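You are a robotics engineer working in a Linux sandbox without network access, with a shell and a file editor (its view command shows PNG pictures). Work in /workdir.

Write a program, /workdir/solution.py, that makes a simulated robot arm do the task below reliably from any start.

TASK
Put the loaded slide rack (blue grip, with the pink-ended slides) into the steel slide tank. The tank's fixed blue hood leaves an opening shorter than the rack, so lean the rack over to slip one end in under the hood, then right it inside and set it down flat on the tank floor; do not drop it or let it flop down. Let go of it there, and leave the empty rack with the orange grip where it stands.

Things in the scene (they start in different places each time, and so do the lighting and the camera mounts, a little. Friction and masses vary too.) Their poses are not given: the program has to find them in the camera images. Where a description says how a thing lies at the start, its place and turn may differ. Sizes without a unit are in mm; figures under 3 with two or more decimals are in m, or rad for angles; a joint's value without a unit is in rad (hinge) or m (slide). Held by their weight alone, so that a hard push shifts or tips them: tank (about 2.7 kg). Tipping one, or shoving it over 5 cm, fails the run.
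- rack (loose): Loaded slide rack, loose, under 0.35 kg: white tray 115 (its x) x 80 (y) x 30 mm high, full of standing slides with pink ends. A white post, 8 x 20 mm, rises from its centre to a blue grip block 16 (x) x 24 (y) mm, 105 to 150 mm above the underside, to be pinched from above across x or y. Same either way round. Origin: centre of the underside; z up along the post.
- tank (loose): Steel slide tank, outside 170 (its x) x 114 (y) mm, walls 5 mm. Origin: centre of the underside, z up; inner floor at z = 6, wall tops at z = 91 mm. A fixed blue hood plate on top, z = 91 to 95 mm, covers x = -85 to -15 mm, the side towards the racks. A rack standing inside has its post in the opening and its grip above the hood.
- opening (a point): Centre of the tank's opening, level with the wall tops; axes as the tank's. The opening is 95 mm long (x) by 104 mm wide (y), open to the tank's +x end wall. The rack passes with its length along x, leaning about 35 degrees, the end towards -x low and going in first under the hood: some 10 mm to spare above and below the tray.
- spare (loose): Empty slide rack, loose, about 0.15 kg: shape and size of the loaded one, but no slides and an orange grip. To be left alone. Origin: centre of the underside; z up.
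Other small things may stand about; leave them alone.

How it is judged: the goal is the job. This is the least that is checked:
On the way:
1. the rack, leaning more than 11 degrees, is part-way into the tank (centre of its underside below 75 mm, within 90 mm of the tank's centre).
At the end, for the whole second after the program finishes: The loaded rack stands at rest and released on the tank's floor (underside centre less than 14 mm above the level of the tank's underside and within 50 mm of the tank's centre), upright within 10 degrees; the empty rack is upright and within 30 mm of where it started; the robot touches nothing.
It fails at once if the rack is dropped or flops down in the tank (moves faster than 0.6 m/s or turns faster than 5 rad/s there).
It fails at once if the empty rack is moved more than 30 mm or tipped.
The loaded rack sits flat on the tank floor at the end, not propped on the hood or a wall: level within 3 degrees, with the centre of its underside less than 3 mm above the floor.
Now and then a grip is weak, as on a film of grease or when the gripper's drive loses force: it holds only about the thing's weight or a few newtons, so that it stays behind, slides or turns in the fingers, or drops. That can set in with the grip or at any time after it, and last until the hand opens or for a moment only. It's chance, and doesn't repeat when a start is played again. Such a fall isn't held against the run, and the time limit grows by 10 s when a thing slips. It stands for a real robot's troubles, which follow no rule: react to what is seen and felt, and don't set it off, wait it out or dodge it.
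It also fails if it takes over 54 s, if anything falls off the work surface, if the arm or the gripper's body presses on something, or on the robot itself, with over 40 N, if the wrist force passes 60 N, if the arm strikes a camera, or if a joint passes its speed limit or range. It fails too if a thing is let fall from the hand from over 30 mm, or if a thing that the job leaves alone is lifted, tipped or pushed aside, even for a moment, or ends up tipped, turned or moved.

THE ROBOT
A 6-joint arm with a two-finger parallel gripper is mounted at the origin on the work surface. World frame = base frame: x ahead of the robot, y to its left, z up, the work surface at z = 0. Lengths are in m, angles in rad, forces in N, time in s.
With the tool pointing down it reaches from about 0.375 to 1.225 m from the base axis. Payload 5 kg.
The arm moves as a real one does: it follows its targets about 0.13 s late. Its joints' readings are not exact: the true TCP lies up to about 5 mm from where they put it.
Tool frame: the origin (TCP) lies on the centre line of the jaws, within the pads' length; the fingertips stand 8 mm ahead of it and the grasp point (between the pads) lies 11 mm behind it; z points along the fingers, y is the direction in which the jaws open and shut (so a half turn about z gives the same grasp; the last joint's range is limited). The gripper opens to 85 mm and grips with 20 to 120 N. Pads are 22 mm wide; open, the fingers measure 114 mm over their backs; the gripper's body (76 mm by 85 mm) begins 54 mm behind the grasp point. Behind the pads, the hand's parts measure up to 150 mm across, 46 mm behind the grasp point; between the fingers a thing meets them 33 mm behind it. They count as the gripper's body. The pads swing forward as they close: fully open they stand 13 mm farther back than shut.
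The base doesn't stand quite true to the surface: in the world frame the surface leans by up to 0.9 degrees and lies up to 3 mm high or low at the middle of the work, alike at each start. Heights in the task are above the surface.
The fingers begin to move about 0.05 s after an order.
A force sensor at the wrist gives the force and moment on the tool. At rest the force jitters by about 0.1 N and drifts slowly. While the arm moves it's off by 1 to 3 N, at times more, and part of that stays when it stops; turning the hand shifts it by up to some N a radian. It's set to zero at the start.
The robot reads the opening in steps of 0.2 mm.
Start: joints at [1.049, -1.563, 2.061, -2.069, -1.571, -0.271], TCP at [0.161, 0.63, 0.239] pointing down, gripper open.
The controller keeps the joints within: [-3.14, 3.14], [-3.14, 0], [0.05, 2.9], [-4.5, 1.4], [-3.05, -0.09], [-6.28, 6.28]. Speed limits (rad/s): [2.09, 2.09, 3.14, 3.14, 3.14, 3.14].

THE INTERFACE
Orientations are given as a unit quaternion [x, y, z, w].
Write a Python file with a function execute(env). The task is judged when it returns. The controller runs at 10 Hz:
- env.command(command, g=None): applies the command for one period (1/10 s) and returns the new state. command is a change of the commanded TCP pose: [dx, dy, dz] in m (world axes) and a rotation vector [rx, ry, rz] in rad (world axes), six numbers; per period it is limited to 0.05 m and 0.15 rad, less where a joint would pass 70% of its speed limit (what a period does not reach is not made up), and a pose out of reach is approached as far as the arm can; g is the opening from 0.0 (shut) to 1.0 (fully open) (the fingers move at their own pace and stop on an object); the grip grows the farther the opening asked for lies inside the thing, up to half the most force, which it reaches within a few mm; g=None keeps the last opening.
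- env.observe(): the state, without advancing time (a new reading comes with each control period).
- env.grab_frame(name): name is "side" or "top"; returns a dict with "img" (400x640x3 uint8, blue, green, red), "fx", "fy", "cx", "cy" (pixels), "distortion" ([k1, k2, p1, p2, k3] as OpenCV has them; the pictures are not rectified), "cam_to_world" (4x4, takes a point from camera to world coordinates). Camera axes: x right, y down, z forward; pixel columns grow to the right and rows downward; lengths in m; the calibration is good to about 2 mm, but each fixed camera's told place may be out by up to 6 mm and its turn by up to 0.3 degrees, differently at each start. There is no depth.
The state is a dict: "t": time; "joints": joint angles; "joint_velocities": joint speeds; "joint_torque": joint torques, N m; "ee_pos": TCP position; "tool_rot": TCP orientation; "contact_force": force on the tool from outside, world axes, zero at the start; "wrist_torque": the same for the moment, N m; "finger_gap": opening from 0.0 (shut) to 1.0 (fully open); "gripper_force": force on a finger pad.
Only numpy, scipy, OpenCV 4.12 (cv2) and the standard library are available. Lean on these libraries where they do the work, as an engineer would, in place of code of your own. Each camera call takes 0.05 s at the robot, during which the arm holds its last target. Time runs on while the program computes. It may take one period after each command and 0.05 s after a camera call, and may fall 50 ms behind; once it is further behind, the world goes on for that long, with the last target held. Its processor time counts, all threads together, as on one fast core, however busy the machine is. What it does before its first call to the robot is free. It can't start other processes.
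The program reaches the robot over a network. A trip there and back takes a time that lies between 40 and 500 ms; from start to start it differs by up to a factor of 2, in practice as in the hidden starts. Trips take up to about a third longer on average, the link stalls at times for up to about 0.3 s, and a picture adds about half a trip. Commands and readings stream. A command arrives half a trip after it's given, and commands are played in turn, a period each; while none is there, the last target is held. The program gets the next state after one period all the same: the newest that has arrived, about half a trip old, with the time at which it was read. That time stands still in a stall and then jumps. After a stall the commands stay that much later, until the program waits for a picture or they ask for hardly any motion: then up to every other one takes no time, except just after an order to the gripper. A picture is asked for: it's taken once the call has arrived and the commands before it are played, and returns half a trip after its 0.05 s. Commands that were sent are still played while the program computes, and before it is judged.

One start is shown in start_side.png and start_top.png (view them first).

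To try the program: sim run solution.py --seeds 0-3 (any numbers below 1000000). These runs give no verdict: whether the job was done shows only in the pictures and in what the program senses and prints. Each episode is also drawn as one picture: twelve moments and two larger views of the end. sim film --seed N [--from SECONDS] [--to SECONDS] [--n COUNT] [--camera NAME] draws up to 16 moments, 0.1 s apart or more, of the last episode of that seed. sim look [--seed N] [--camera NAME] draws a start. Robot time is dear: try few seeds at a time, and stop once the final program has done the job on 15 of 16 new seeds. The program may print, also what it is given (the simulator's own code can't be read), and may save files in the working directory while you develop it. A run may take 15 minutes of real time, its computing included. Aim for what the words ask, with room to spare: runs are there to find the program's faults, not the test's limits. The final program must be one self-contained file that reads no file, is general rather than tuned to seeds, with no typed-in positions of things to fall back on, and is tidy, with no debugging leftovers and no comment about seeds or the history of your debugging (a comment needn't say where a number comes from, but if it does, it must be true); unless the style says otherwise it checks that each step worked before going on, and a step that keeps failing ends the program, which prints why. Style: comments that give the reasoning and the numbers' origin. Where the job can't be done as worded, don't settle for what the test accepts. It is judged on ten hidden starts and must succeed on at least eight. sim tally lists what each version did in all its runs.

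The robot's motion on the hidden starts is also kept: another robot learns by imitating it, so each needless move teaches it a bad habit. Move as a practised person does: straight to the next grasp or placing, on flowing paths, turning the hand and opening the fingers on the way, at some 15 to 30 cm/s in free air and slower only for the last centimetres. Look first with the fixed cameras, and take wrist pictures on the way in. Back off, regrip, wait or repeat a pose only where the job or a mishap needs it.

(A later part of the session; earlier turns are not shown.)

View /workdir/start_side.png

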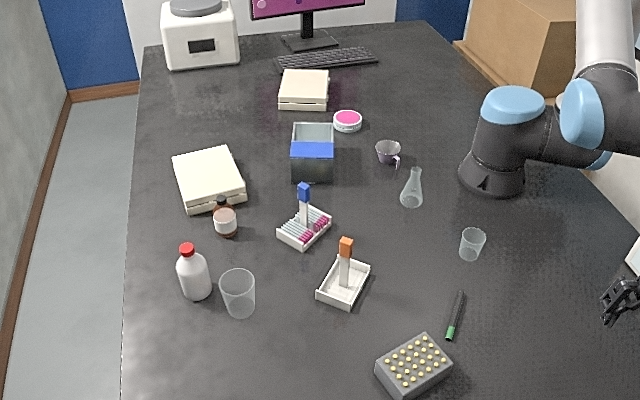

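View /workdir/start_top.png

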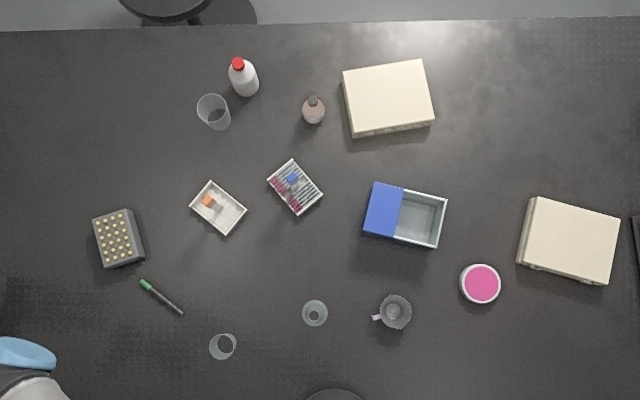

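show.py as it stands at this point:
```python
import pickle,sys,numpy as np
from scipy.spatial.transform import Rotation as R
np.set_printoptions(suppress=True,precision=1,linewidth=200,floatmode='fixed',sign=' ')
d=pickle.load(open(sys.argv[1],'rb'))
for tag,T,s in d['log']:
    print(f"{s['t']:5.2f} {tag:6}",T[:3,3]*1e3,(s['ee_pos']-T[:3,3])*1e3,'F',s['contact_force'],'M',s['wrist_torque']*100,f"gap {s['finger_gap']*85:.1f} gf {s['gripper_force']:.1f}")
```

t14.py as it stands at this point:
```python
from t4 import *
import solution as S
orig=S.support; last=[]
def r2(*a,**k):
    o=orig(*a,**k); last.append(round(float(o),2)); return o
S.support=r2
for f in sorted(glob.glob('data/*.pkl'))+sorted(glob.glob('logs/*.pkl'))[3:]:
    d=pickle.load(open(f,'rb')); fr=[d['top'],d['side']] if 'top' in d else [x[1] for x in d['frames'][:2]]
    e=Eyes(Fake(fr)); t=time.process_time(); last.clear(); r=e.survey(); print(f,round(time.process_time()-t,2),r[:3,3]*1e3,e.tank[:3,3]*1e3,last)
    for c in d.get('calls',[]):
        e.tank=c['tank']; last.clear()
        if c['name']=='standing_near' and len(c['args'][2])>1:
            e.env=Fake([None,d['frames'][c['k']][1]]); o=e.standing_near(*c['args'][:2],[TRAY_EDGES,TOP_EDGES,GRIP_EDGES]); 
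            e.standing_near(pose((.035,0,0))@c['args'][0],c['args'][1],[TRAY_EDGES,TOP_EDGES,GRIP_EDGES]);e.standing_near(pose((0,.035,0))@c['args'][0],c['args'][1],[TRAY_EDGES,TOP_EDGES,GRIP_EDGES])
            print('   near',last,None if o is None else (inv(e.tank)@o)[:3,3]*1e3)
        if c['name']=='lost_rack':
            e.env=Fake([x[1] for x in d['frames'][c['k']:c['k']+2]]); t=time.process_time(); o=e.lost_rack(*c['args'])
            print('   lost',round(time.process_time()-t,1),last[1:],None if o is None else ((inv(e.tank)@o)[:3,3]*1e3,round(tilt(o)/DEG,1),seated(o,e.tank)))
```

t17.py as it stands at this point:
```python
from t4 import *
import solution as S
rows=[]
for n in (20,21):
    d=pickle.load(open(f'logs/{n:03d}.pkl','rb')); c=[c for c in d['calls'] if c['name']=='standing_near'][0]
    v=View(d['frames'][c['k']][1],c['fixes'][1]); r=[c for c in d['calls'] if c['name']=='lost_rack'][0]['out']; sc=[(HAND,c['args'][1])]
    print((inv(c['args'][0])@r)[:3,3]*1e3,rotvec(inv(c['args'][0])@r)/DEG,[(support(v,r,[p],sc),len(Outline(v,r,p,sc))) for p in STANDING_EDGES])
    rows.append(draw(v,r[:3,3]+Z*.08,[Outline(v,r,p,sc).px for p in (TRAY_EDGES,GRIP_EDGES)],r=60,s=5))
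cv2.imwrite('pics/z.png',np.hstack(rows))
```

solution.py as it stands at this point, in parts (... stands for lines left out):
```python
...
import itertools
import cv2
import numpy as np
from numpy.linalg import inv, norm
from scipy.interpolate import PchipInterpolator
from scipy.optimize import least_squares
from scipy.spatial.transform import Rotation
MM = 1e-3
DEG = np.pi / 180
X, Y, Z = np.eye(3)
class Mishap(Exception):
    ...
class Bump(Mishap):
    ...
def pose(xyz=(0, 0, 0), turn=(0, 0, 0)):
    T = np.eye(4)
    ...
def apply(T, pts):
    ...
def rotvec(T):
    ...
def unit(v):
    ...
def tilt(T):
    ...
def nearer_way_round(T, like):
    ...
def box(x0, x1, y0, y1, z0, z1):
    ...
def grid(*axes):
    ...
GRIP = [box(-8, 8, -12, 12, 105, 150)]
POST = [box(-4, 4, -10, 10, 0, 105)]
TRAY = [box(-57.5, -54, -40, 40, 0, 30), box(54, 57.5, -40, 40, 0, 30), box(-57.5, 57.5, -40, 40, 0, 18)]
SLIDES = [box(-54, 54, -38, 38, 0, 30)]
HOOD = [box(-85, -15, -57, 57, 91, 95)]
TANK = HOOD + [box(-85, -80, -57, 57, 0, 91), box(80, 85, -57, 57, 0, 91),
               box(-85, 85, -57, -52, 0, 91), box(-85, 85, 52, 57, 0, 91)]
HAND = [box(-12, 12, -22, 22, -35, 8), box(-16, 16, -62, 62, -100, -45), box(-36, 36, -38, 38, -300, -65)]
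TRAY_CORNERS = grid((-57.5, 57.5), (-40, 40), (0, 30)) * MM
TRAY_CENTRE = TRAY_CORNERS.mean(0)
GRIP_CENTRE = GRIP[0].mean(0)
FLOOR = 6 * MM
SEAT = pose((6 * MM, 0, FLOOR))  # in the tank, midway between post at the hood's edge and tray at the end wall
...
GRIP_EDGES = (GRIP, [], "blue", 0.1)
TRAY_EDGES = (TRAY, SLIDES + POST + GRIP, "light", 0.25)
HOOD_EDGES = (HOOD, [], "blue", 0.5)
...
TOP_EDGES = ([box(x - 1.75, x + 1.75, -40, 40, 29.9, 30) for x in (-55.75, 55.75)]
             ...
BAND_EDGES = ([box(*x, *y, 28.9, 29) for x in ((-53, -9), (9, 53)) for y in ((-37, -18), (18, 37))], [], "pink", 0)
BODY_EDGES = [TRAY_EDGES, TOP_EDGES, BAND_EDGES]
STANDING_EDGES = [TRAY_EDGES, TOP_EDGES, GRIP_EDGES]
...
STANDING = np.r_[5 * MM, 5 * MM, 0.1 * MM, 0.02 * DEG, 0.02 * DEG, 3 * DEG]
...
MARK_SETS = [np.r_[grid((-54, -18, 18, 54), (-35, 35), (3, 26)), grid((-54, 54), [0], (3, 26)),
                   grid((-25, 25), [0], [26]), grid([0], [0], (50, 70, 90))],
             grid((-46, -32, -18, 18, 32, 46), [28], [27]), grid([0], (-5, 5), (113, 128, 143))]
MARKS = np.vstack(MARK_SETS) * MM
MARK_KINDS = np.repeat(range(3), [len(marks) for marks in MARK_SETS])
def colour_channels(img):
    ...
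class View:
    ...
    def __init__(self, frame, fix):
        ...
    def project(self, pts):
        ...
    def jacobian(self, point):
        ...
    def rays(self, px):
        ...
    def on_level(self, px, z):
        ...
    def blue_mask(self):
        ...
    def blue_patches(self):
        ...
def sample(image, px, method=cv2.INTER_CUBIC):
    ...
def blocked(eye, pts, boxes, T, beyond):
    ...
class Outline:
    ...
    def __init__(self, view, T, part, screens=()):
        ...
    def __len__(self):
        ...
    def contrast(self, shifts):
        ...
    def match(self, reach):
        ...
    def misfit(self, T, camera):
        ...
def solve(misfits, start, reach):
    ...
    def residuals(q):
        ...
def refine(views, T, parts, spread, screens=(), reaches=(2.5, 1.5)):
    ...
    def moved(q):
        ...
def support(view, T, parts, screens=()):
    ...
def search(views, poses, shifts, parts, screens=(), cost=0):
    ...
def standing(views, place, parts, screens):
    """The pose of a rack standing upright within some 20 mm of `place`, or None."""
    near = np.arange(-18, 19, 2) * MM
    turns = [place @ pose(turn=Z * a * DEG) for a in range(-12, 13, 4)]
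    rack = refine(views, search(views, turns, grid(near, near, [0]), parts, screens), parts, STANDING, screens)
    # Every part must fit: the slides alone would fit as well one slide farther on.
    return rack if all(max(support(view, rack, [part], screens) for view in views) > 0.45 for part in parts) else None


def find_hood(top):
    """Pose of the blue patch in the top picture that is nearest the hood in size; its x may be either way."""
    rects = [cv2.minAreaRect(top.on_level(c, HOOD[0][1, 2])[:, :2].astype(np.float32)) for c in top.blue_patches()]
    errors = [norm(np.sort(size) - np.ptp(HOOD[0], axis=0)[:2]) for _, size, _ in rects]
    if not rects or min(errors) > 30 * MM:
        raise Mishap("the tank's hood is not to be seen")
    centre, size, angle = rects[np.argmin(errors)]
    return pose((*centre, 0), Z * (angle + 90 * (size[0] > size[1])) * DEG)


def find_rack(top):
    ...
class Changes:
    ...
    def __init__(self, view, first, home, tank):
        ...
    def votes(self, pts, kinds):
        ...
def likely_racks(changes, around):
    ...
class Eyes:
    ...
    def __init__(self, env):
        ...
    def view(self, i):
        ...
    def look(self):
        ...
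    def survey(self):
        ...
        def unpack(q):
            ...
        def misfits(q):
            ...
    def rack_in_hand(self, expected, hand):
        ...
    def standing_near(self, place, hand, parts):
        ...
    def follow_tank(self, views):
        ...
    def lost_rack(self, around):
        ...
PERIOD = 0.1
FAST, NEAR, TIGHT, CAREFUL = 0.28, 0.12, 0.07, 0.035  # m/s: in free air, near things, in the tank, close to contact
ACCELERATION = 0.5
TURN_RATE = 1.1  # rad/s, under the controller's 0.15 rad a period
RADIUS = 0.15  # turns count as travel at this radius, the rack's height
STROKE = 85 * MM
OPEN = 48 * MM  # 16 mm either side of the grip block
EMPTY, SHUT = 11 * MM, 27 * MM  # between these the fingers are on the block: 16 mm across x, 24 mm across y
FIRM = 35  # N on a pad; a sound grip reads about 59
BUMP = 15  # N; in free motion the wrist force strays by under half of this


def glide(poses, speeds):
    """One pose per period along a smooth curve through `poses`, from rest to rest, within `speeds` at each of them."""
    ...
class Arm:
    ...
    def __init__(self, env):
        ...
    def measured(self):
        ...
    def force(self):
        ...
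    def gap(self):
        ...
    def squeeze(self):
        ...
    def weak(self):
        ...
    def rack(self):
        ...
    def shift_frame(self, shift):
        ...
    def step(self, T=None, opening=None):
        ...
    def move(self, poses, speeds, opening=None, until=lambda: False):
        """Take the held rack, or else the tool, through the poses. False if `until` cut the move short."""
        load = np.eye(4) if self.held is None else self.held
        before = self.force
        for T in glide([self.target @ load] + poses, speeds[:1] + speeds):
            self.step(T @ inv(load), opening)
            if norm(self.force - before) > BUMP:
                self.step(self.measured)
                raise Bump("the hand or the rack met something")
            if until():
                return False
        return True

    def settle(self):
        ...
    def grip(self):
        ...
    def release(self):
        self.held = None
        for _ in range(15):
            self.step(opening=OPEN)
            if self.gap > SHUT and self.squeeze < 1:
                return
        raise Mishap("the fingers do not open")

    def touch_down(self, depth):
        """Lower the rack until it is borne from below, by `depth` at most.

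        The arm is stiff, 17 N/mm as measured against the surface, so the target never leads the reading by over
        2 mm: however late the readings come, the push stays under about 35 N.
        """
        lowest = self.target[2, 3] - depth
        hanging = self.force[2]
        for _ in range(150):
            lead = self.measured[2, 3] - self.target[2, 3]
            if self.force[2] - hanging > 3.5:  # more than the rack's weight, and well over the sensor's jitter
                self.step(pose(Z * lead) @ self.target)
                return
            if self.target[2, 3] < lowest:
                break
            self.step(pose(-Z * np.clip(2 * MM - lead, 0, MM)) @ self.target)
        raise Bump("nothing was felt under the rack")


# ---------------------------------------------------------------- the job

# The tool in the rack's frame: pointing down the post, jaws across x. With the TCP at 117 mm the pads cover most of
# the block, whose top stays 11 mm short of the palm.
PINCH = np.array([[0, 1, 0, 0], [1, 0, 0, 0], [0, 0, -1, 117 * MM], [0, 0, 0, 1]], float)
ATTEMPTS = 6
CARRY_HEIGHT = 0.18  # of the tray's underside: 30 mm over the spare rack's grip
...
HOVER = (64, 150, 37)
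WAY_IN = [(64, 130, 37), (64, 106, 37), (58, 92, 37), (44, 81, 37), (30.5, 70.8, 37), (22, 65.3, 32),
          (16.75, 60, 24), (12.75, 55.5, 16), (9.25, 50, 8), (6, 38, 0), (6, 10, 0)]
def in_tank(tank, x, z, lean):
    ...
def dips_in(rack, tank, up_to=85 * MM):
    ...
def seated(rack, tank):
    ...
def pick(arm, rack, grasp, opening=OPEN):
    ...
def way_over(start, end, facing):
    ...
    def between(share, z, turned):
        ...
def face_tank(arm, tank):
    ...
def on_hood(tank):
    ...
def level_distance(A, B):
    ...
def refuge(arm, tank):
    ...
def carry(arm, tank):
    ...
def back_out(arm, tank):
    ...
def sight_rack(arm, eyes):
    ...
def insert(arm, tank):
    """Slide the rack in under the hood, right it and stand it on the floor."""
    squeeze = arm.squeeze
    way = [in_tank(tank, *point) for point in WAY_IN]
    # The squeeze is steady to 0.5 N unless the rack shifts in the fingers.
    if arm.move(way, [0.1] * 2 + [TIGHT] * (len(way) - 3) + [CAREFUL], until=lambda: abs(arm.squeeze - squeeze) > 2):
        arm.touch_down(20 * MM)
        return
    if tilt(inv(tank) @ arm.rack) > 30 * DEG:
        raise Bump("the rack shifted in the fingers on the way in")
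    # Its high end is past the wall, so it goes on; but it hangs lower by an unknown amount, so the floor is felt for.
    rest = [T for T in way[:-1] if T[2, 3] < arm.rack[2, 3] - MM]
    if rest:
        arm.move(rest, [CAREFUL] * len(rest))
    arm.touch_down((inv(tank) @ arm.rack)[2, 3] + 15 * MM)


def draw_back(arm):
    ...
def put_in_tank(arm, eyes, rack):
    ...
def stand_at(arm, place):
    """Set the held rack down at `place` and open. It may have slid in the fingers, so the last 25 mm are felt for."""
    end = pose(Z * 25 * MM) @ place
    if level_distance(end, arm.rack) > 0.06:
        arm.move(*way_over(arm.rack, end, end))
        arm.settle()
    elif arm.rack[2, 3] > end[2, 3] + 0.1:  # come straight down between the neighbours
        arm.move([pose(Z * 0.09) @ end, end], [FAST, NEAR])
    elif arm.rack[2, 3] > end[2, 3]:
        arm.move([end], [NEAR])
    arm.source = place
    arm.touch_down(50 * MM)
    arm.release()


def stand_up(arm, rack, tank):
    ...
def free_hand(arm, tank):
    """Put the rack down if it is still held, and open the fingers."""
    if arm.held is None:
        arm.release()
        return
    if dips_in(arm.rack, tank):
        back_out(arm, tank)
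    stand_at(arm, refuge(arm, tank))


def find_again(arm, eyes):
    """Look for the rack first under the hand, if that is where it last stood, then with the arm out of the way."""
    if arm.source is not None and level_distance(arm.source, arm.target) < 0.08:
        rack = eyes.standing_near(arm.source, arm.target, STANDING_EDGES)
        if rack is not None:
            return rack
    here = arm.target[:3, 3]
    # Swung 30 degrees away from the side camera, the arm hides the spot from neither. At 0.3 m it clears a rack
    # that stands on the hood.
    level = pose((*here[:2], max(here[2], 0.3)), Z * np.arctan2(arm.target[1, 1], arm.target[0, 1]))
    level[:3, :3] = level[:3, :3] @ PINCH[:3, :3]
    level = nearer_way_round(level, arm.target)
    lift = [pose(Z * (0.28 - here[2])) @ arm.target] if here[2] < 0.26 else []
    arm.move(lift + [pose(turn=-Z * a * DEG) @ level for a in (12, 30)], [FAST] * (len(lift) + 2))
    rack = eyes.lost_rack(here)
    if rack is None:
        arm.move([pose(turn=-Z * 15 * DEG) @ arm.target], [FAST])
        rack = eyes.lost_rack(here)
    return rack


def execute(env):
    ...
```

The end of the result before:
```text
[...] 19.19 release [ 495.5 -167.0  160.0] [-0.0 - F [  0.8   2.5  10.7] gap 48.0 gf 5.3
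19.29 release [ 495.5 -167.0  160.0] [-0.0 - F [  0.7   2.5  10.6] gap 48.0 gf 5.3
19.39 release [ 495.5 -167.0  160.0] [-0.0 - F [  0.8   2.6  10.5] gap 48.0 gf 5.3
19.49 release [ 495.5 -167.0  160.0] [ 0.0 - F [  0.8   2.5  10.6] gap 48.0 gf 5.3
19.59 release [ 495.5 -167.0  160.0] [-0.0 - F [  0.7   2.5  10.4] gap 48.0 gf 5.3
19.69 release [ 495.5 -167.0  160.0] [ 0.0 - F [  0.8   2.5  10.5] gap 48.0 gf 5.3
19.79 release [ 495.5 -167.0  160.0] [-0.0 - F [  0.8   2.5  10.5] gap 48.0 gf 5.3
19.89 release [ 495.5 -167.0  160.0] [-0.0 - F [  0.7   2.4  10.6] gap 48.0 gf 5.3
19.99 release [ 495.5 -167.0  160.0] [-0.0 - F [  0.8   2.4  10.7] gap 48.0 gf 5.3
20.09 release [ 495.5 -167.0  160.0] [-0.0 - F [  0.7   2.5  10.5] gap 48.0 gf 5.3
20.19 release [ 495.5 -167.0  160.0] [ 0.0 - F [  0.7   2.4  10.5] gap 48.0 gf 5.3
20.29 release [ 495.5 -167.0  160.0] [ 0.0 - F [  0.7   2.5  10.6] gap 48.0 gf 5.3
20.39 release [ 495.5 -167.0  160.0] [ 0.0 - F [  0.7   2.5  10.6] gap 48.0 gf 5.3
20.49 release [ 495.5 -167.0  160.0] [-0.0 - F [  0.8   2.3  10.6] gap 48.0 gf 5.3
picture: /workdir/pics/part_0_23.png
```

```bash
cd /workdir; python3 - <<'E'
s=open('solution.py').read()
def rep(a,b):
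    global s
    assert s.count(a)==1,(s.count(a),a)
    s=s.replace(a,b)
def between(a,b,new):
    global s
    i=s.index(a); j=s.index(b,i); s=s[:i]+new+s[j:]
rep("EMPTY, SHUT = 11 * MM, 27 * MM  # between these the fingers are on the block: 16 mm across x, 24 mm across y",
    "EMPTY = 13.5 * MM  # the fingers read 15 mm on the block, and 13 mm or less as it leaves their tips\nSHUT = 27 * MM  # just over the block's wider side")
rep("if norm(self.force - before) > BUMP:","if norm(self.force - before) > BUMP and norm(self.force) > norm(before):")
rep("if self.gap > SHUT and self.squeeze < 1:","if self.gap > SHUT:")
rep('''    if tilt(inv(tank) @ arm.rack) > 30 * DEG:
''','''    # If the rack is falling out, the fingers close within 0.3 s; going on down would press them onto its top.
    for _ in range(3):
        arm.step()
    if tilt(inv(tank) @ arm.rack) > 30 * DEG:
''')
between("    if arm.held is None:\n        arm.release()","def find_again",'''    if arm.held is not None:
        if dips_in(arm.rack, tank):
            back_out(arm, tank)
        stand_at(arm, refuge(arm, tank))
    elif arm.gap < EMPTY:  # the shut fingertips may be resting on the block
        arm.move([arm.target @ pose(-Z * 0.02)], [NEAR], OPEN)
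    else:
        arm.release()


''')
rep('''        rack = eyes.standing_near(arm.source, arm.target, STANDING_EDGES)
''','''        around_block = (arm.target - arm.source)[2, 3] < GRIP[0][1, 2]  # then a finger may hide it
        rack = eyes.standing_near(arm.source, arm.target, [TRAY_EDGES, TOP_EDGES] if around_block else STANDING_EDGES)
''')
open('solution.py','w').write(s)
E
cp solution.py program.py; awk 'length>120' solution.py
rm -f plans/*; touch plans/{a-carry-1,b-insert-15,c-insert-21,d-insert-26}
cat solution.py harness.py drop.py > dev.py;  sim run dev.py --seeds 21-24 | grep -v drawn
```

```text
seed 21: ran (14.07 s, 0.47 s of it while the program computed)
  peaks (forces smoothed over 0.04 s; joint_speed as a share of its limit): {'wrist_N': 23.4, 'joint_speed': 0.43}
  printed:
    plan b-insert-15
    in hand [-8.7  6.8 -3.3] [ 0.6  0.1 -0. ]
    Mishap: the rack slipped out of the fingers.
    lost_rack 12.8 [10.5 -1.5  6. ] [-0.  -0.  -0.4] ()
    The rack stands in the tank.
    022.pkl min grip 0.0 touch steps 0 ins dF 25.4
seed 22: ran (23.62 s, 2.01 s of it while the program computed)
  peaks (forces smoothed over 0.04 s; joint_speed as a share of its limit): {'wrist_N': 14.78, 'joint_speed': 0.31}
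  printed:
    plan a-carry-1
    Mishap: the grip is weak.
    standing_near 7.2 None None ()
    lost_rack 11.1 [-220.7  -20.     0.3] [   0.6   -0.6 -148.8] ()
    in hand [-6.3 -1.2 -2.1] [ 1.2 -0.  -0.1]
    standing_near 22.3 [ 6.  -0.6  6. ] [  0.   -0.  -10.5] ()
    The rack stands in the tank.
    025.pkl min grip 0.0 touch steps 31 ins dF 1.4
seed 23: ran (14.66 s, 0.49 s of it while the program computed)
  peaks (forces smoothed over 0.04 s; joint_speed as a share of its limit): {'wrist_N': 4.39, 'joint_speed': 0.39}
  printed:
    plan c-insert-21
    in hand [-5.7  1.  -2.8] [-0.3  0.  -0.1]
    Mishap: the rack slipped out of the fingers.
    lost_rack 13.3 [-0.2 -2.   6. ] [-0.  -0.  -2.1] ()
    The rack stands in the tank.
    023.pkl min grip 0.0 touch steps 0 ins dF 2.2
seed 24: ran (15.12 s, 0.59 s of it while the program computed)
  peaks (forces smoothed over 0.04 s; joint_speed as a share of its limit): {'wrist_N': 10.49, 'joint_speed': 0.43}
  printed:
    plan d-insert-26
    in hand [-7.6  4.3 -4.6] [0.2 0.  0. ]
    Mishap: the rack slipped out of the fingers.
    lost_rack 13.8 [ 6.2 -2.4  6. ] [-0.  -0.   0.8] ()
    The rack stands in the tank.
    024.pkl min grip 0.0 touch steps 0 ins dF 15.5
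4 run
```

```bash
cd /workdir; f(){ awk '{print substr($0,1,44), substr($0,index($0,"F"))}' | sed 's/M \[.*\] gap/gap/'; }; python3 show.py logs/025.pkl | f | grep -A48 -m1 grip | awk 'NR<14||NR>36'; sed -i 's/for n in (20,21)/for n in (25,)/' t17.py; python3 t17.py; python3 -c "
import pickle
d=pickle.load(open('logs/025.pkl','rb')); c=d['calls'][1]; print(c['args'][1][2,3],len(c['args'][2]))"
```

View /workdir/pics/z.png

```text
 4.11 grip   [ 477.4   16.6  120.5] [-0.1  0 F [ 0.1  0.1  0.0] gap 48.0 gf 0.0
 4.21 grip   [ 477.4   16.6  120.5] [-0.1  0 F [-0.2  0.3 -0.1] gap 36.1 gf 0.0
 4.31 grip   [ 477.4   16.6  120.5] [-0.1 -0 F [-0.5 -0.2  0.7] gap 21.2 gf 0.2
 4.41 grip   [ 477.4   16.6  120.5] [ 0.4 -0 F [-1.4  1.3  7.1] gap 15.2 gf 59.3
 4.51 carry  [ 477.4   16.6  123.0] [ 0.4 -0 F [-0.9  1.0  6.2] gap 15.2 gf 59.2
 4.61 carry  [ 477.4   16.6  130.3] [ 0.0 -0 F [-0.2  0.5 -0.5] gap 25.1 gf 0.0
 4.69 carry  [ 477.4   16.6  142.6] [ -0.1   F [ 0.1  0.3 -0.6] gap 25.4 gf 0.0
 4.69 touch_down [ 477.4   16.6  141.6] [ -0 F [ 0.1  0.3 -0.6] gap 25.4 gf 0.0
 4.69 touch_down [ 477.4   16.6  140.6] [ -0 F [ 0.1  0.3 -0.6] gap 25.4 gf 0.0
 5.01 touch_down [ 477.4   16.6  139.6] [ 0. F [-0.1  0.4 -1.8] gap 14.9 gf 60.1
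 5.11 touch_down [ 477.4   16.6  139.6] [-0. F [-0.2  0.4 -1.9] gap 14.9 gf 60.1
 5.21 touch_down [ 477.4   16.6  139.6] [-0. F [-0.3  0.6 -2.1] gap 14.9 gf 60.1
 5.31 touch_down [ 477.4   16.6  139.5] [-0. F [-0.1  0.4 -2.2] gap 14.9 gf 60.1
 7.95 find_again [ 477.4   16.6  271.3] [  0 F [-0.5  1.0  0.8] gap 48.0 gf 0.0
 8.05 find_again [ 476.6    2.0  288.9] [  1 F [-0.6  2.3  1.6] gap 48.0 gf 0.0
 8.15 find_again [475.2 -23.4 294.5] [  2.6  F [ 0.0  2.5  1.9] gap 48.0 gf 0.0
 8.25 find_again [473.4 -49.0 297.9] [ 3.5 4 F [ 0.3  2.2  2.4] gap 48.0 gf 0.0
 8.35 find_again [471.3 -74.8 299.8] [ 4.0 4 F [ 0.5  0.3 -0.4] gap 48.0 gf 0.0
 8.45 find_again [ 467.9 -100.4  300.0] [ 5. F [-0.1  1.2 -0.1] gap 48.0 gf 0.0
 8.55 find_again [ 462.1 -125.6  300.0] [ 8. F [-0.7 -0.0  0.2] gap 48.0 gf 0.0
 8.65 find_again [ 454.4 -150.4  300.0] [12. F [ 0.6  2.5  0.5] gap 48.0 gf 0.0
 8.75 find_again [ 445.6 -173.4  300.0] [ 14 F [-0.7  1.0 -0.4] gap 48.0 gf 0.0
 8.85 find_again [ 437.6 -191.9  300.0] [ 15 F [ 0.6  0.2  1.6] gap 48.0 gf 0.0
 8.95 find_again [ 430.9 -206.2  300.0] [ 13 F [ 1.5 -0.2 -0.2] gap 48.0 gf 0.0
 9.05 find_again [ 425.9 -216.3  300.0] [ 10 F [-0.6  0.2 -0.5] gap 48.0 gf 0.0
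 9.15 find_again [ 422.8 -222.3  300.0] [  7 F [-0.1  0.8  0.4] gap 48.0 gf 0.0
[-3.67  0.38  0.29] [ -0.49   0.83 179.53] [(np.float64(0.9864864864864865), 148), (np.float64(0.4452054794520548), 292), (np.float64(0.9310344827586207), 29)]
0.1323219297474847 2
```

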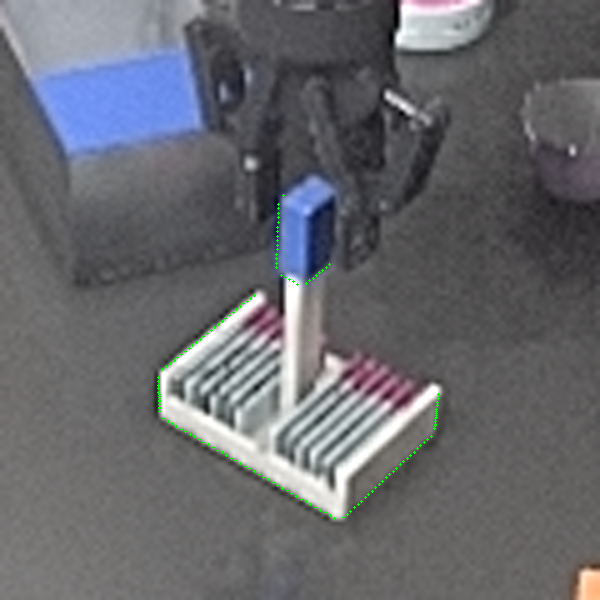

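```bash
cd /workdir; python3 - <<'E'
s=open('solution.py').read()
a=s.index("    # Every part must fit"); b=s.index("def find_hood")
s=s[:a]+'''    # Tray and grip must each fit; the slides prove little, as they fit as well one slide farther on.
    shares = [max(support(view, rack, [part], screens) for view in views) for part in parts if part is not TOP_EDGES]
    return rack if min(shares) > 0.5 else None


'''+s[b:]
open('solution.py','w').write(s)
E
cp solution.py program.py; awk 'length>120' solution.py; python3 -m pyflakes solution.py 2>&1 | head; OMP_NUM_THREADS=1 python3 t14.py | grep -E '^  ' | sed 's/\[.*\] (/(/' | cut -c1-150; sim run solution.py --seeds 100-107
```

```text
   lost 2.9 (array([-219.04,   52.88,   -1.67]), np.float64(1.2), np.False_)
   near [1.0, 0.96, 0.3, 0.0, 0.5, 0.24] [-365.09  -29.07    0.  ]
   lost 3.3 (array([51.91, -3.06, 56.98]), np.float64(55.5), np.False_)
   lost 3.1 (array([56.95,  0.66, 54.04]), np.float64(57.6), np.False_)
   near [0.79, 0.89, 0.55, 0.16, 0.35, 0.0] [-51.06   0.04  95.  ]
   lost 3.1 (array([-47.16,   0.97,  92.74]), np.float64(0.6), np.False_)
   lost 2.6 (array([158.23, 139.36,  66.85]), np.float64(113.0), np.False_)
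   lost 2.5 (array([158.41, 139.09,  66.91]), np.float64(113.0), np.False_)
   near [0.75, 0.95, 0.74, 0.95, 0.2, 0.32] [-43.39  11.64  95.  ]
   lost 3.2 (array([-40.88,  10.82,  94.77]), np.float64(1.3), np.False_)
   lost 0.3 (array([ 1.38, -1.77,  6.  ]), np.float64(0.7), np.True_)
   lost 0.3 (array([22.36, -1.43,  6.  ]), np.float64(0.3), np.True_)
   lost 2.7 (array([-234.87,  -10.45,    0.11]), np.float64(0.8), np.False_)
   near [0.61, 0.25, 0.77, 0.79, 0.16, 0.0] None
   lost 2.8 (array([-168.94,    2.52,   -0.25]), np.float64(0.8), np.False_)
   near [0.96, 0.15, 0.44, 0.0, 0.48, 0.0] None
   lost 1.7 (array([-495.63,  -83.01,   -0.06]), np.float64(0.9), np.False_)
   lost 0.3 (array([10.49, -1.59,  5.99]), np.float64(0.3), np.True_)
   lost 0.3 (array([-0.12, -2.21,  6.  ]), np.float64(0.3), np.True_)
   lost 0.2 (array([ 6.25, -2.37,  6.  ]), np.float64(0.1), np.True_)
   near [0.97, 0.93, 0.53, 0.04, 0.83, 0.9] [-221.02  -19.5     0.01]
   lost 2.6 (array([-220.67,  -20.07,    0.29]), np.float64(0.9), np.False_)
seed 100: ran (15.17 s, 0.15 s of it while the program computed)
  peaks (forces smoothed over 0.04 s; joint_speed as a share of its limit): {'wrist_N': 12.13, 'joint_speed': 0.25}
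  printed:
    The rack stands in the tank.
seed 101: ran (15.57 s, 0.14 s of it while the program computed)
  peaks (forces smoothed over 0.04 s; joint_speed as a share of its limit): {'wrist_N': 11.88, 'joint_speed': 0.27}
  printed:
    The rack stands in the tank.
seed 102: ran (14.91 s, 0.27 s of it while the program computed)
  peaks (forces smoothed over 0.04 s; joint_speed as a share of its limit): {'wrist_N': 13.38, 'joint_speed': 0.44}
  printed:
    The rack stands in the tank.
seed 103: ran (14.66 s, 0.24 s of it while the program computed)
  peaks (forces smoothed over 0.04 s; joint_speed as a share of its limit): {'wrist_N': 8.57, 'joint_speed': 0.29}
  printed:
    The rack stands in the tank.
seed 104: ran (25.9 s, 0.31 s of it while the program computed)
  peaks (forces smoothed over 0.04 s; joint_speed as a share of its limit): {'wrist_N': 19.12, 'joint_speed': 0.26}
  printed:
    Mishap: the grip is weak.
    Mishap: nothing was felt under the rack.
    The rack stands in the tank.
seed 105: ran (15.12 s, 0.39 s of it while the program computed)
  peaks (forces smoothed over 0.04 s; joint_speed as a share of its limit): {'wrist_N': 16.05, 'joint_speed': 0.41}
  printed:
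    The rack stands in the tank.
seed 106: ran (15.6 s, 0.24 s of it while the program computed)
  peaks (forces smoothed over 0.04 s; joint_speed as a share of its limit): {'wrist_N': 17.42, 'joint_speed': 0.25}
  printed:
    The rack stands in the tank.
seed 107: ran (15.64 s, 0.28 s of it while the program computed)
  peaks (forces smoothed over 0.04 s; joint_speed as a share of its limit): {'wrist_N': 19.32, 'joint_speed': 0.35}
  printed:
    The rack stands in the tank.
seed 100 drawn, picture: /workdir/pics/film_46_100.png
seed 101 drawn, picture: /workdir/pics/film_46_101.png
seed 102 drawn, picture: /workdir/pics/film_46_102.png
seed 103 drawn, picture: /workdir/pics/film_46_103.png
seed 104 drawn, picture: /workdir/pics/film_46_104.png
seed 105 drawn, picture: /workdir/pics/film_46_105.png
seed 106 drawn, picture: /workdir/pics/film_46_106.png
seed 107 drawn, picture: /workdir/pics/film_46_107.png
8 run
```

```bash
cd /workdir; sim film --seed 104 --from 3.8 --to 14 --n 16
```

View /workdir/pics/film_46_104.png

```text
picture: /workdir/pics/part_1_104.png
```

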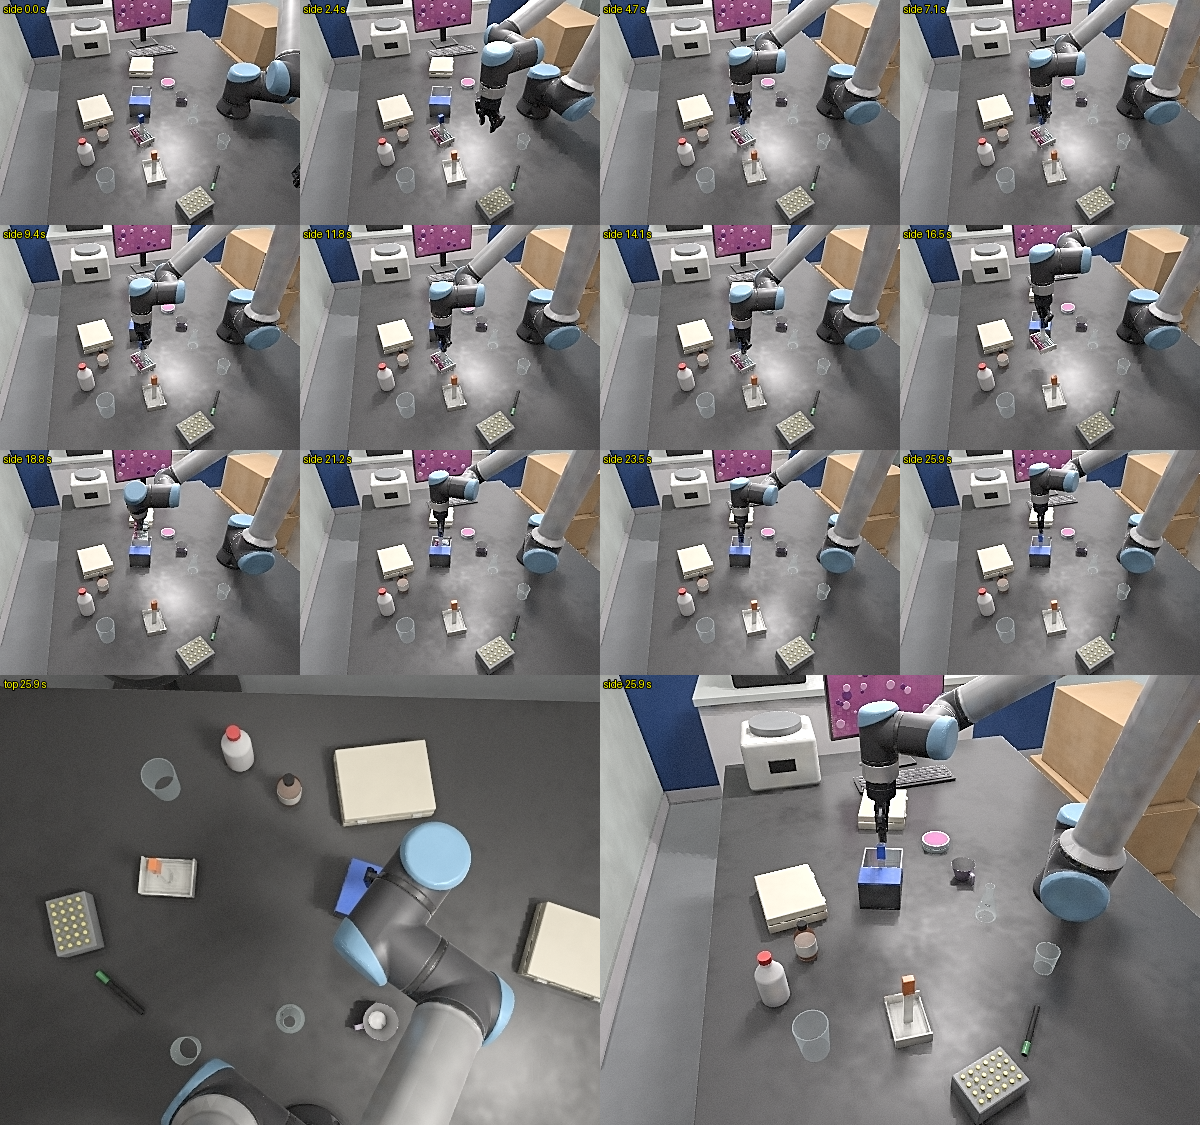

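```bash
cd /workdir; python3 - <<'E'
s=open('solution.py').read()
def rep(a,b):
    global s
    assert s.count(a)==1,(s.count(a),a)
    s=s.replace(a,b)
def between(a,b,new):
    global s
    i=s.index(a); j=s.index(b,i); s=s[:i]+new+s[j:]
between("    def touch_down(","# ---------------------------------------------------------------- the job",'''    def touch_down(self, place):
        """Lower the rack until it is borne from below, which is expected at the height of `place`.

        The arm is stiff, 17 N/mm as measured against the surface, so the target never leads the reading by over
        2 mm: however late the readings come, the push stays under about 35 N.
        """
        hanging = self.force[2]
        for _ in range(150):
            lead = (self.measured - self.target)[2, 3]
            height = (self.rack - place)[2, 3]
            borne = self.force[2] - hanging > 3.5  # more than the rack's weight, and well over the sensor's jitter
            # Weak fingers slide down the block and feel nothing; then the height has to do.
            if borne or (self.weak and height < -2 * MM):
                self.step(pose(Z * lead) @ self.target)
                return
            if height < -15 * MM:
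                break
            self.step(pose(-Z * np.clip(2 * MM - lead, 0, MM)) @ self.target)
        raise Bump("nothing was felt under the rack")


''')
rep("        arm.touch_down(20 * MM)","        arm.touch_down(tank @ SEAT)")
rep("    arm.touch_down((inv(tank) @ arm.rack)[2, 3] + 15 * MM)","    arm.touch_down(tank @ SEAT)")
rep("    arm.touch_down(50 * MM)","    arm.touch_down(place)")
open('solution.py','w').write(s)
E
awk 'length>120' solution.py; sim run solution.py --seeds 200-207 | grep -v drawn
```

```text
seed 200: ran (15.5 s, 0.3 s of it while the program computed)
  peaks (forces smoothed over 0.04 s; joint_speed as a share of its limit): {'wrist_N': 15.05, 'joint_speed': 0.37}
  printed:
    The rack stands in the tank.
seed 201: ran (14.47 s, 0.31 s of it while the program computed)
  peaks (forces smoothed over 0.04 s; joint_speed as a share of its limit): {'wrist_N': 16.69, 'joint_speed': 0.27}
  printed:
    The rack stands in the tank.
seed 202: ran (19.31 s, 0.39 s of it while the program computed)
  peaks (forces smoothed over 0.04 s; joint_speed as a share of its limit): {'wrist_N': 13.97, 'joint_speed': 0.23}
  printed:
    Mishap: the grip is weak.
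    The rack stands in the tank.
seed 203: ran (15.15 s, 0.24 s of it while the program computed)
  peaks (forces smoothed over 0.04 s; joint_speed as a share of its limit): {'wrist_N': 6.36, 'joint_speed': 0.42}
  printed:
    The rack stands in the tank.
seed 204: ran (14.36 s, 0.28 s of it while the program computed)
  peaks (forces smoothed over 0.04 s; joint_speed as a share of its limit): {'wrist_N': 19.3, 'joint_speed': 0.38}
  printed:
    The rack stands in the tank.
seed 205: ran (15.89 s, 0.38 s of it while the program computed)
  peaks (forces smoothed over 0.04 s; joint_speed as a share of its limit): {'wrist_N': 17.91, 'joint_speed': 0.37}
  printed:
    The rack stands in the tank.
seed 206: ran (14.87 s, 0.33 s of it while the program computed)
  peaks (forces smoothed over 0.04 s; joint_speed as a share of its limit): {'wrist_N': 12.55, 'joint_speed': 0.25}
  printed:
    The rack stands in the tank.
seed 207: ran (14.71 s, 0.16 s of it while the program computed)
  peaks (forces smoothed over 0.04 s; joint_speed as a share of its limit): {'wrist_N': 10.45, 'joint_speed': 0.46}
  printed:
    The rack stands in the tank.
8 run
```

```bash
cd /workdir; sim run solution.py --seeds 208-215 | grep -v drawn; sim tally | tail -4; python3 -c "
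import cv2,glob,numpy as np
T=[]
for k in range(200,216):
    im=cv2.imread(sorted(glob.glob(f'pics/film_*_{k}.png'))[-1]); c=im[675+70:675+420,600+120:600+460].copy(); cv2.putText(c,str(k),(4,20),0,.7,(0,255,255),2); T.append(cv2.resize(c,None,fx=1.4,fy=1.4))
cv2.imwrite('pics/z.png',np.vstack([np.hstack(T[i:i+4]) for i in range(0,16,4)]))"
```

View /workdir/pics/z.png

```text
seed 208: ran (15.22 s, 0.25 s of it while the program computed)
  peaks (forces smoothed over 0.04 s; joint_speed as a share of its limit): {'wrist_N': 14.07, 'joint_speed': 0.26}
  printed:
    The rack stands in the tank.
seed 209: ran (14.49 s, 0.33 s of it while the program computed)
  peaks (forces smoothed over 0.04 s; joint_speed as a share of its limit): {'wrist_N': 18.7, 'joint_speed': 0.37}
  printed:
    The rack stands in the tank.
seed 210: ran (15.57 s, 0.19 s of it while the program computed)
  peaks (forces smoothed over 0.04 s; joint_speed as a share of its limit): {'wrist_N': 13.87, 'joint_speed': 0.38}
  printed:
    The rack stands in the tank.
seed 211: ran (15.32 s, 0.18 s of it while the program computed)
  peaks (forces smoothed over 0.04 s; joint_speed as a share of its limit): {'wrist_N': 16.12, 'joint_speed': 0.27}
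  printed:
    The rack stands in the tank.
seed 212: ran (15.49 s, 0.28 s of it while the program computed)
  peaks (forces smoothed over 0.04 s; joint_speed as a share of its limit): {'wrist_N': 10.83, 'joint_speed': 0.37}
  printed:
    The rack stands in the tank.
seed 213: ran (14.7 s, 0.3 s of it while the program computed)
  peaks (forces smoothed over 0.04 s; joint_speed as a share of its limit): {'wrist_N': 13.85, 'joint_speed': 0.36}
  printed:
    The rack stands in the tank.
seed 214: ran (17.41 s, 0.48 s of it while the program computed)
  peaks (forces smoothed over 0.04 s; joint_speed as a share of its limit): {'wrist_N': 10.24, 'joint_speed': 0.3}
  printed:
    Mishap: the rack is not seen standing in the tank.
    The rack stands in the tank.
seed 215: ran (14.87 s, 0.27 s of it while the program computed)
  peaks (forces smoothed over 0.04 s; joint_speed as a share of its limit): {'wrist_N': 12.34, 'joint_speed': 0.3}
  printed:
    The rack stands in the tank.
8 run
version 8, dev.py: 4 runs, on seeds 20-23; peak wrist force 37 N, highest fall 63 mm, largest shift of a thing to be left alone 0 mm
version 9, dev.py: 4 runs, on seeds 21-24; peak wrist force 23 N, highest fall 22 mm, largest shift of a thing to be left alone 0 mm
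version 10, solution.py: 8 runs, on seeds 100-107; peak wrist force 19 N, highest fall 0 mm, largest shift of a thing to be left alone 0 mm
version 11, solution.py as it stands: 16 runs, on seeds 200-215; peak wrist force 19 N, highest fall 0 mm, largest shift of a thing to be left alone 0 mm
```

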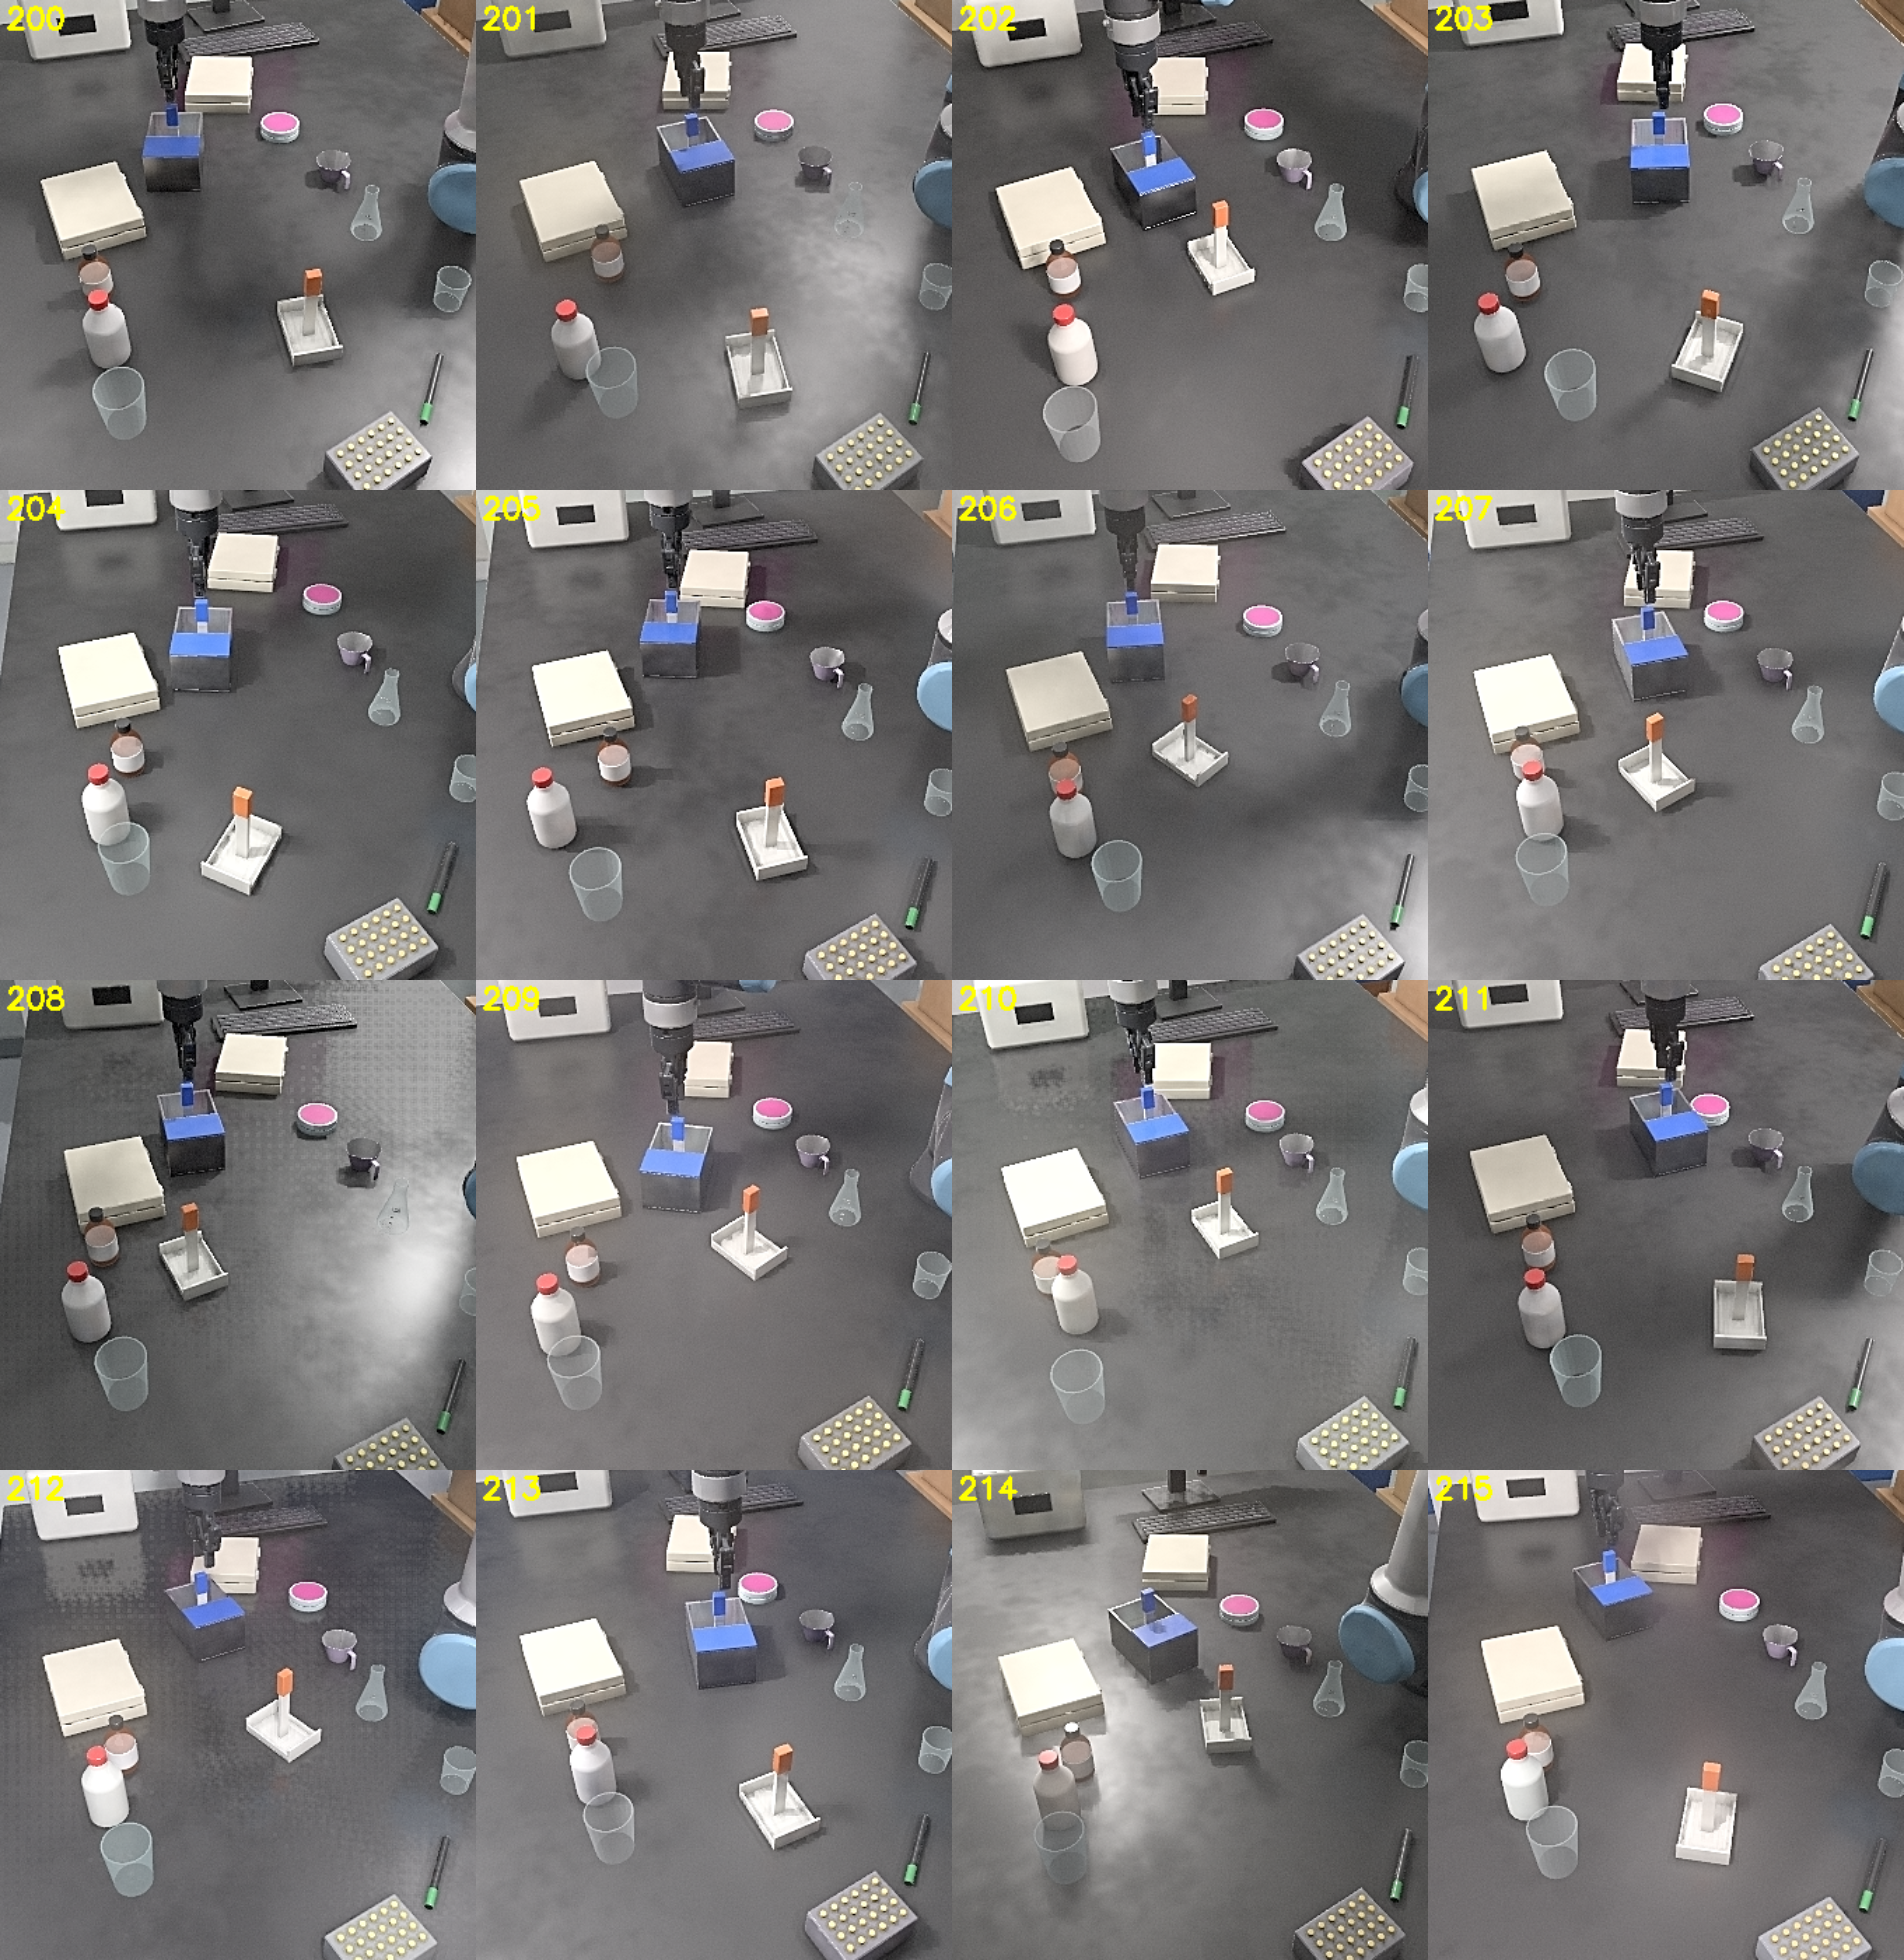

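```bash
cd /workdir; sim tally; mkdir -p scratch; mv t*.py try*.py geom*.py vis.py mot.py grab.py zoom.py show.py dev.py drop.py harness.py program.py plan.txt used_plan plans data logs scratch/ 2>/dev/null; ls; grep -niE 'seed|debug|open\(' solution.py; wc -l solution.py
```

```text
version 1, grab.py: 1 runs, on seeds 0; peak wrist force 0 N, highest fall 0 mm, largest shift of a thing to be left alone 0 mm
version 2, grab.py: 11 runs, on seeds 1-11; peak wrist force 0 N, highest fall 0 mm, largest shift of a thing to be left alone 0 mm
version 3, try1.py: 2 runs, on seeds 0-1; peak wrist force 22 N, highest fall 0 mm, largest shift of a thing to be left alone 0 mm
version 4, try2.py: 1 runs, on seeds 2; peak wrist force 60 N, highest fall 0 mm, largest shift of a thing to be left alone 0 mm
version 5, dev.py: 8 runs, on seeds 2-9; peak wrist force 15 N, highest fall 0 mm, largest shift of a thing to be left alone 0 mm
version 6, dev.py: 1 runs, on seeds 3; peak wrist force 6 N, highest fall 145 mm, largest shift of a thing to be left alone 0 mm
version 7, dev.py: 6 runs, on seeds 12-17; peak wrist force 20 N, highest fall 56 mm, largest shift of a thing to be left alone 0 mm
version 8, dev.py: 4 runs, on seeds 20-23; peak wrist force 37 N, highest fall 63 mm, largest shift of a thing to be left alone 0 mm
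version 9, dev.py: 4 runs, on seeds 21-24; peak wrist force 23 N, highest fall 22 mm, largest shift of a thing to be left alone 0 mm
version 10, solution.py: 8 runs, on seeds 100-107; peak wrist force 19 N, highest fall 0 mm, largest shift of a thing to be left alone 0 mm
version 11, solution.py as it stands: 16 runs, on seeds 200-215; peak wrist force 19 N, highest fall 0 mm, largest shift of a thing to be left alone 0 mm
pics
scratch
solution.py
start_side.png
start_top.png
901 solution.py
```

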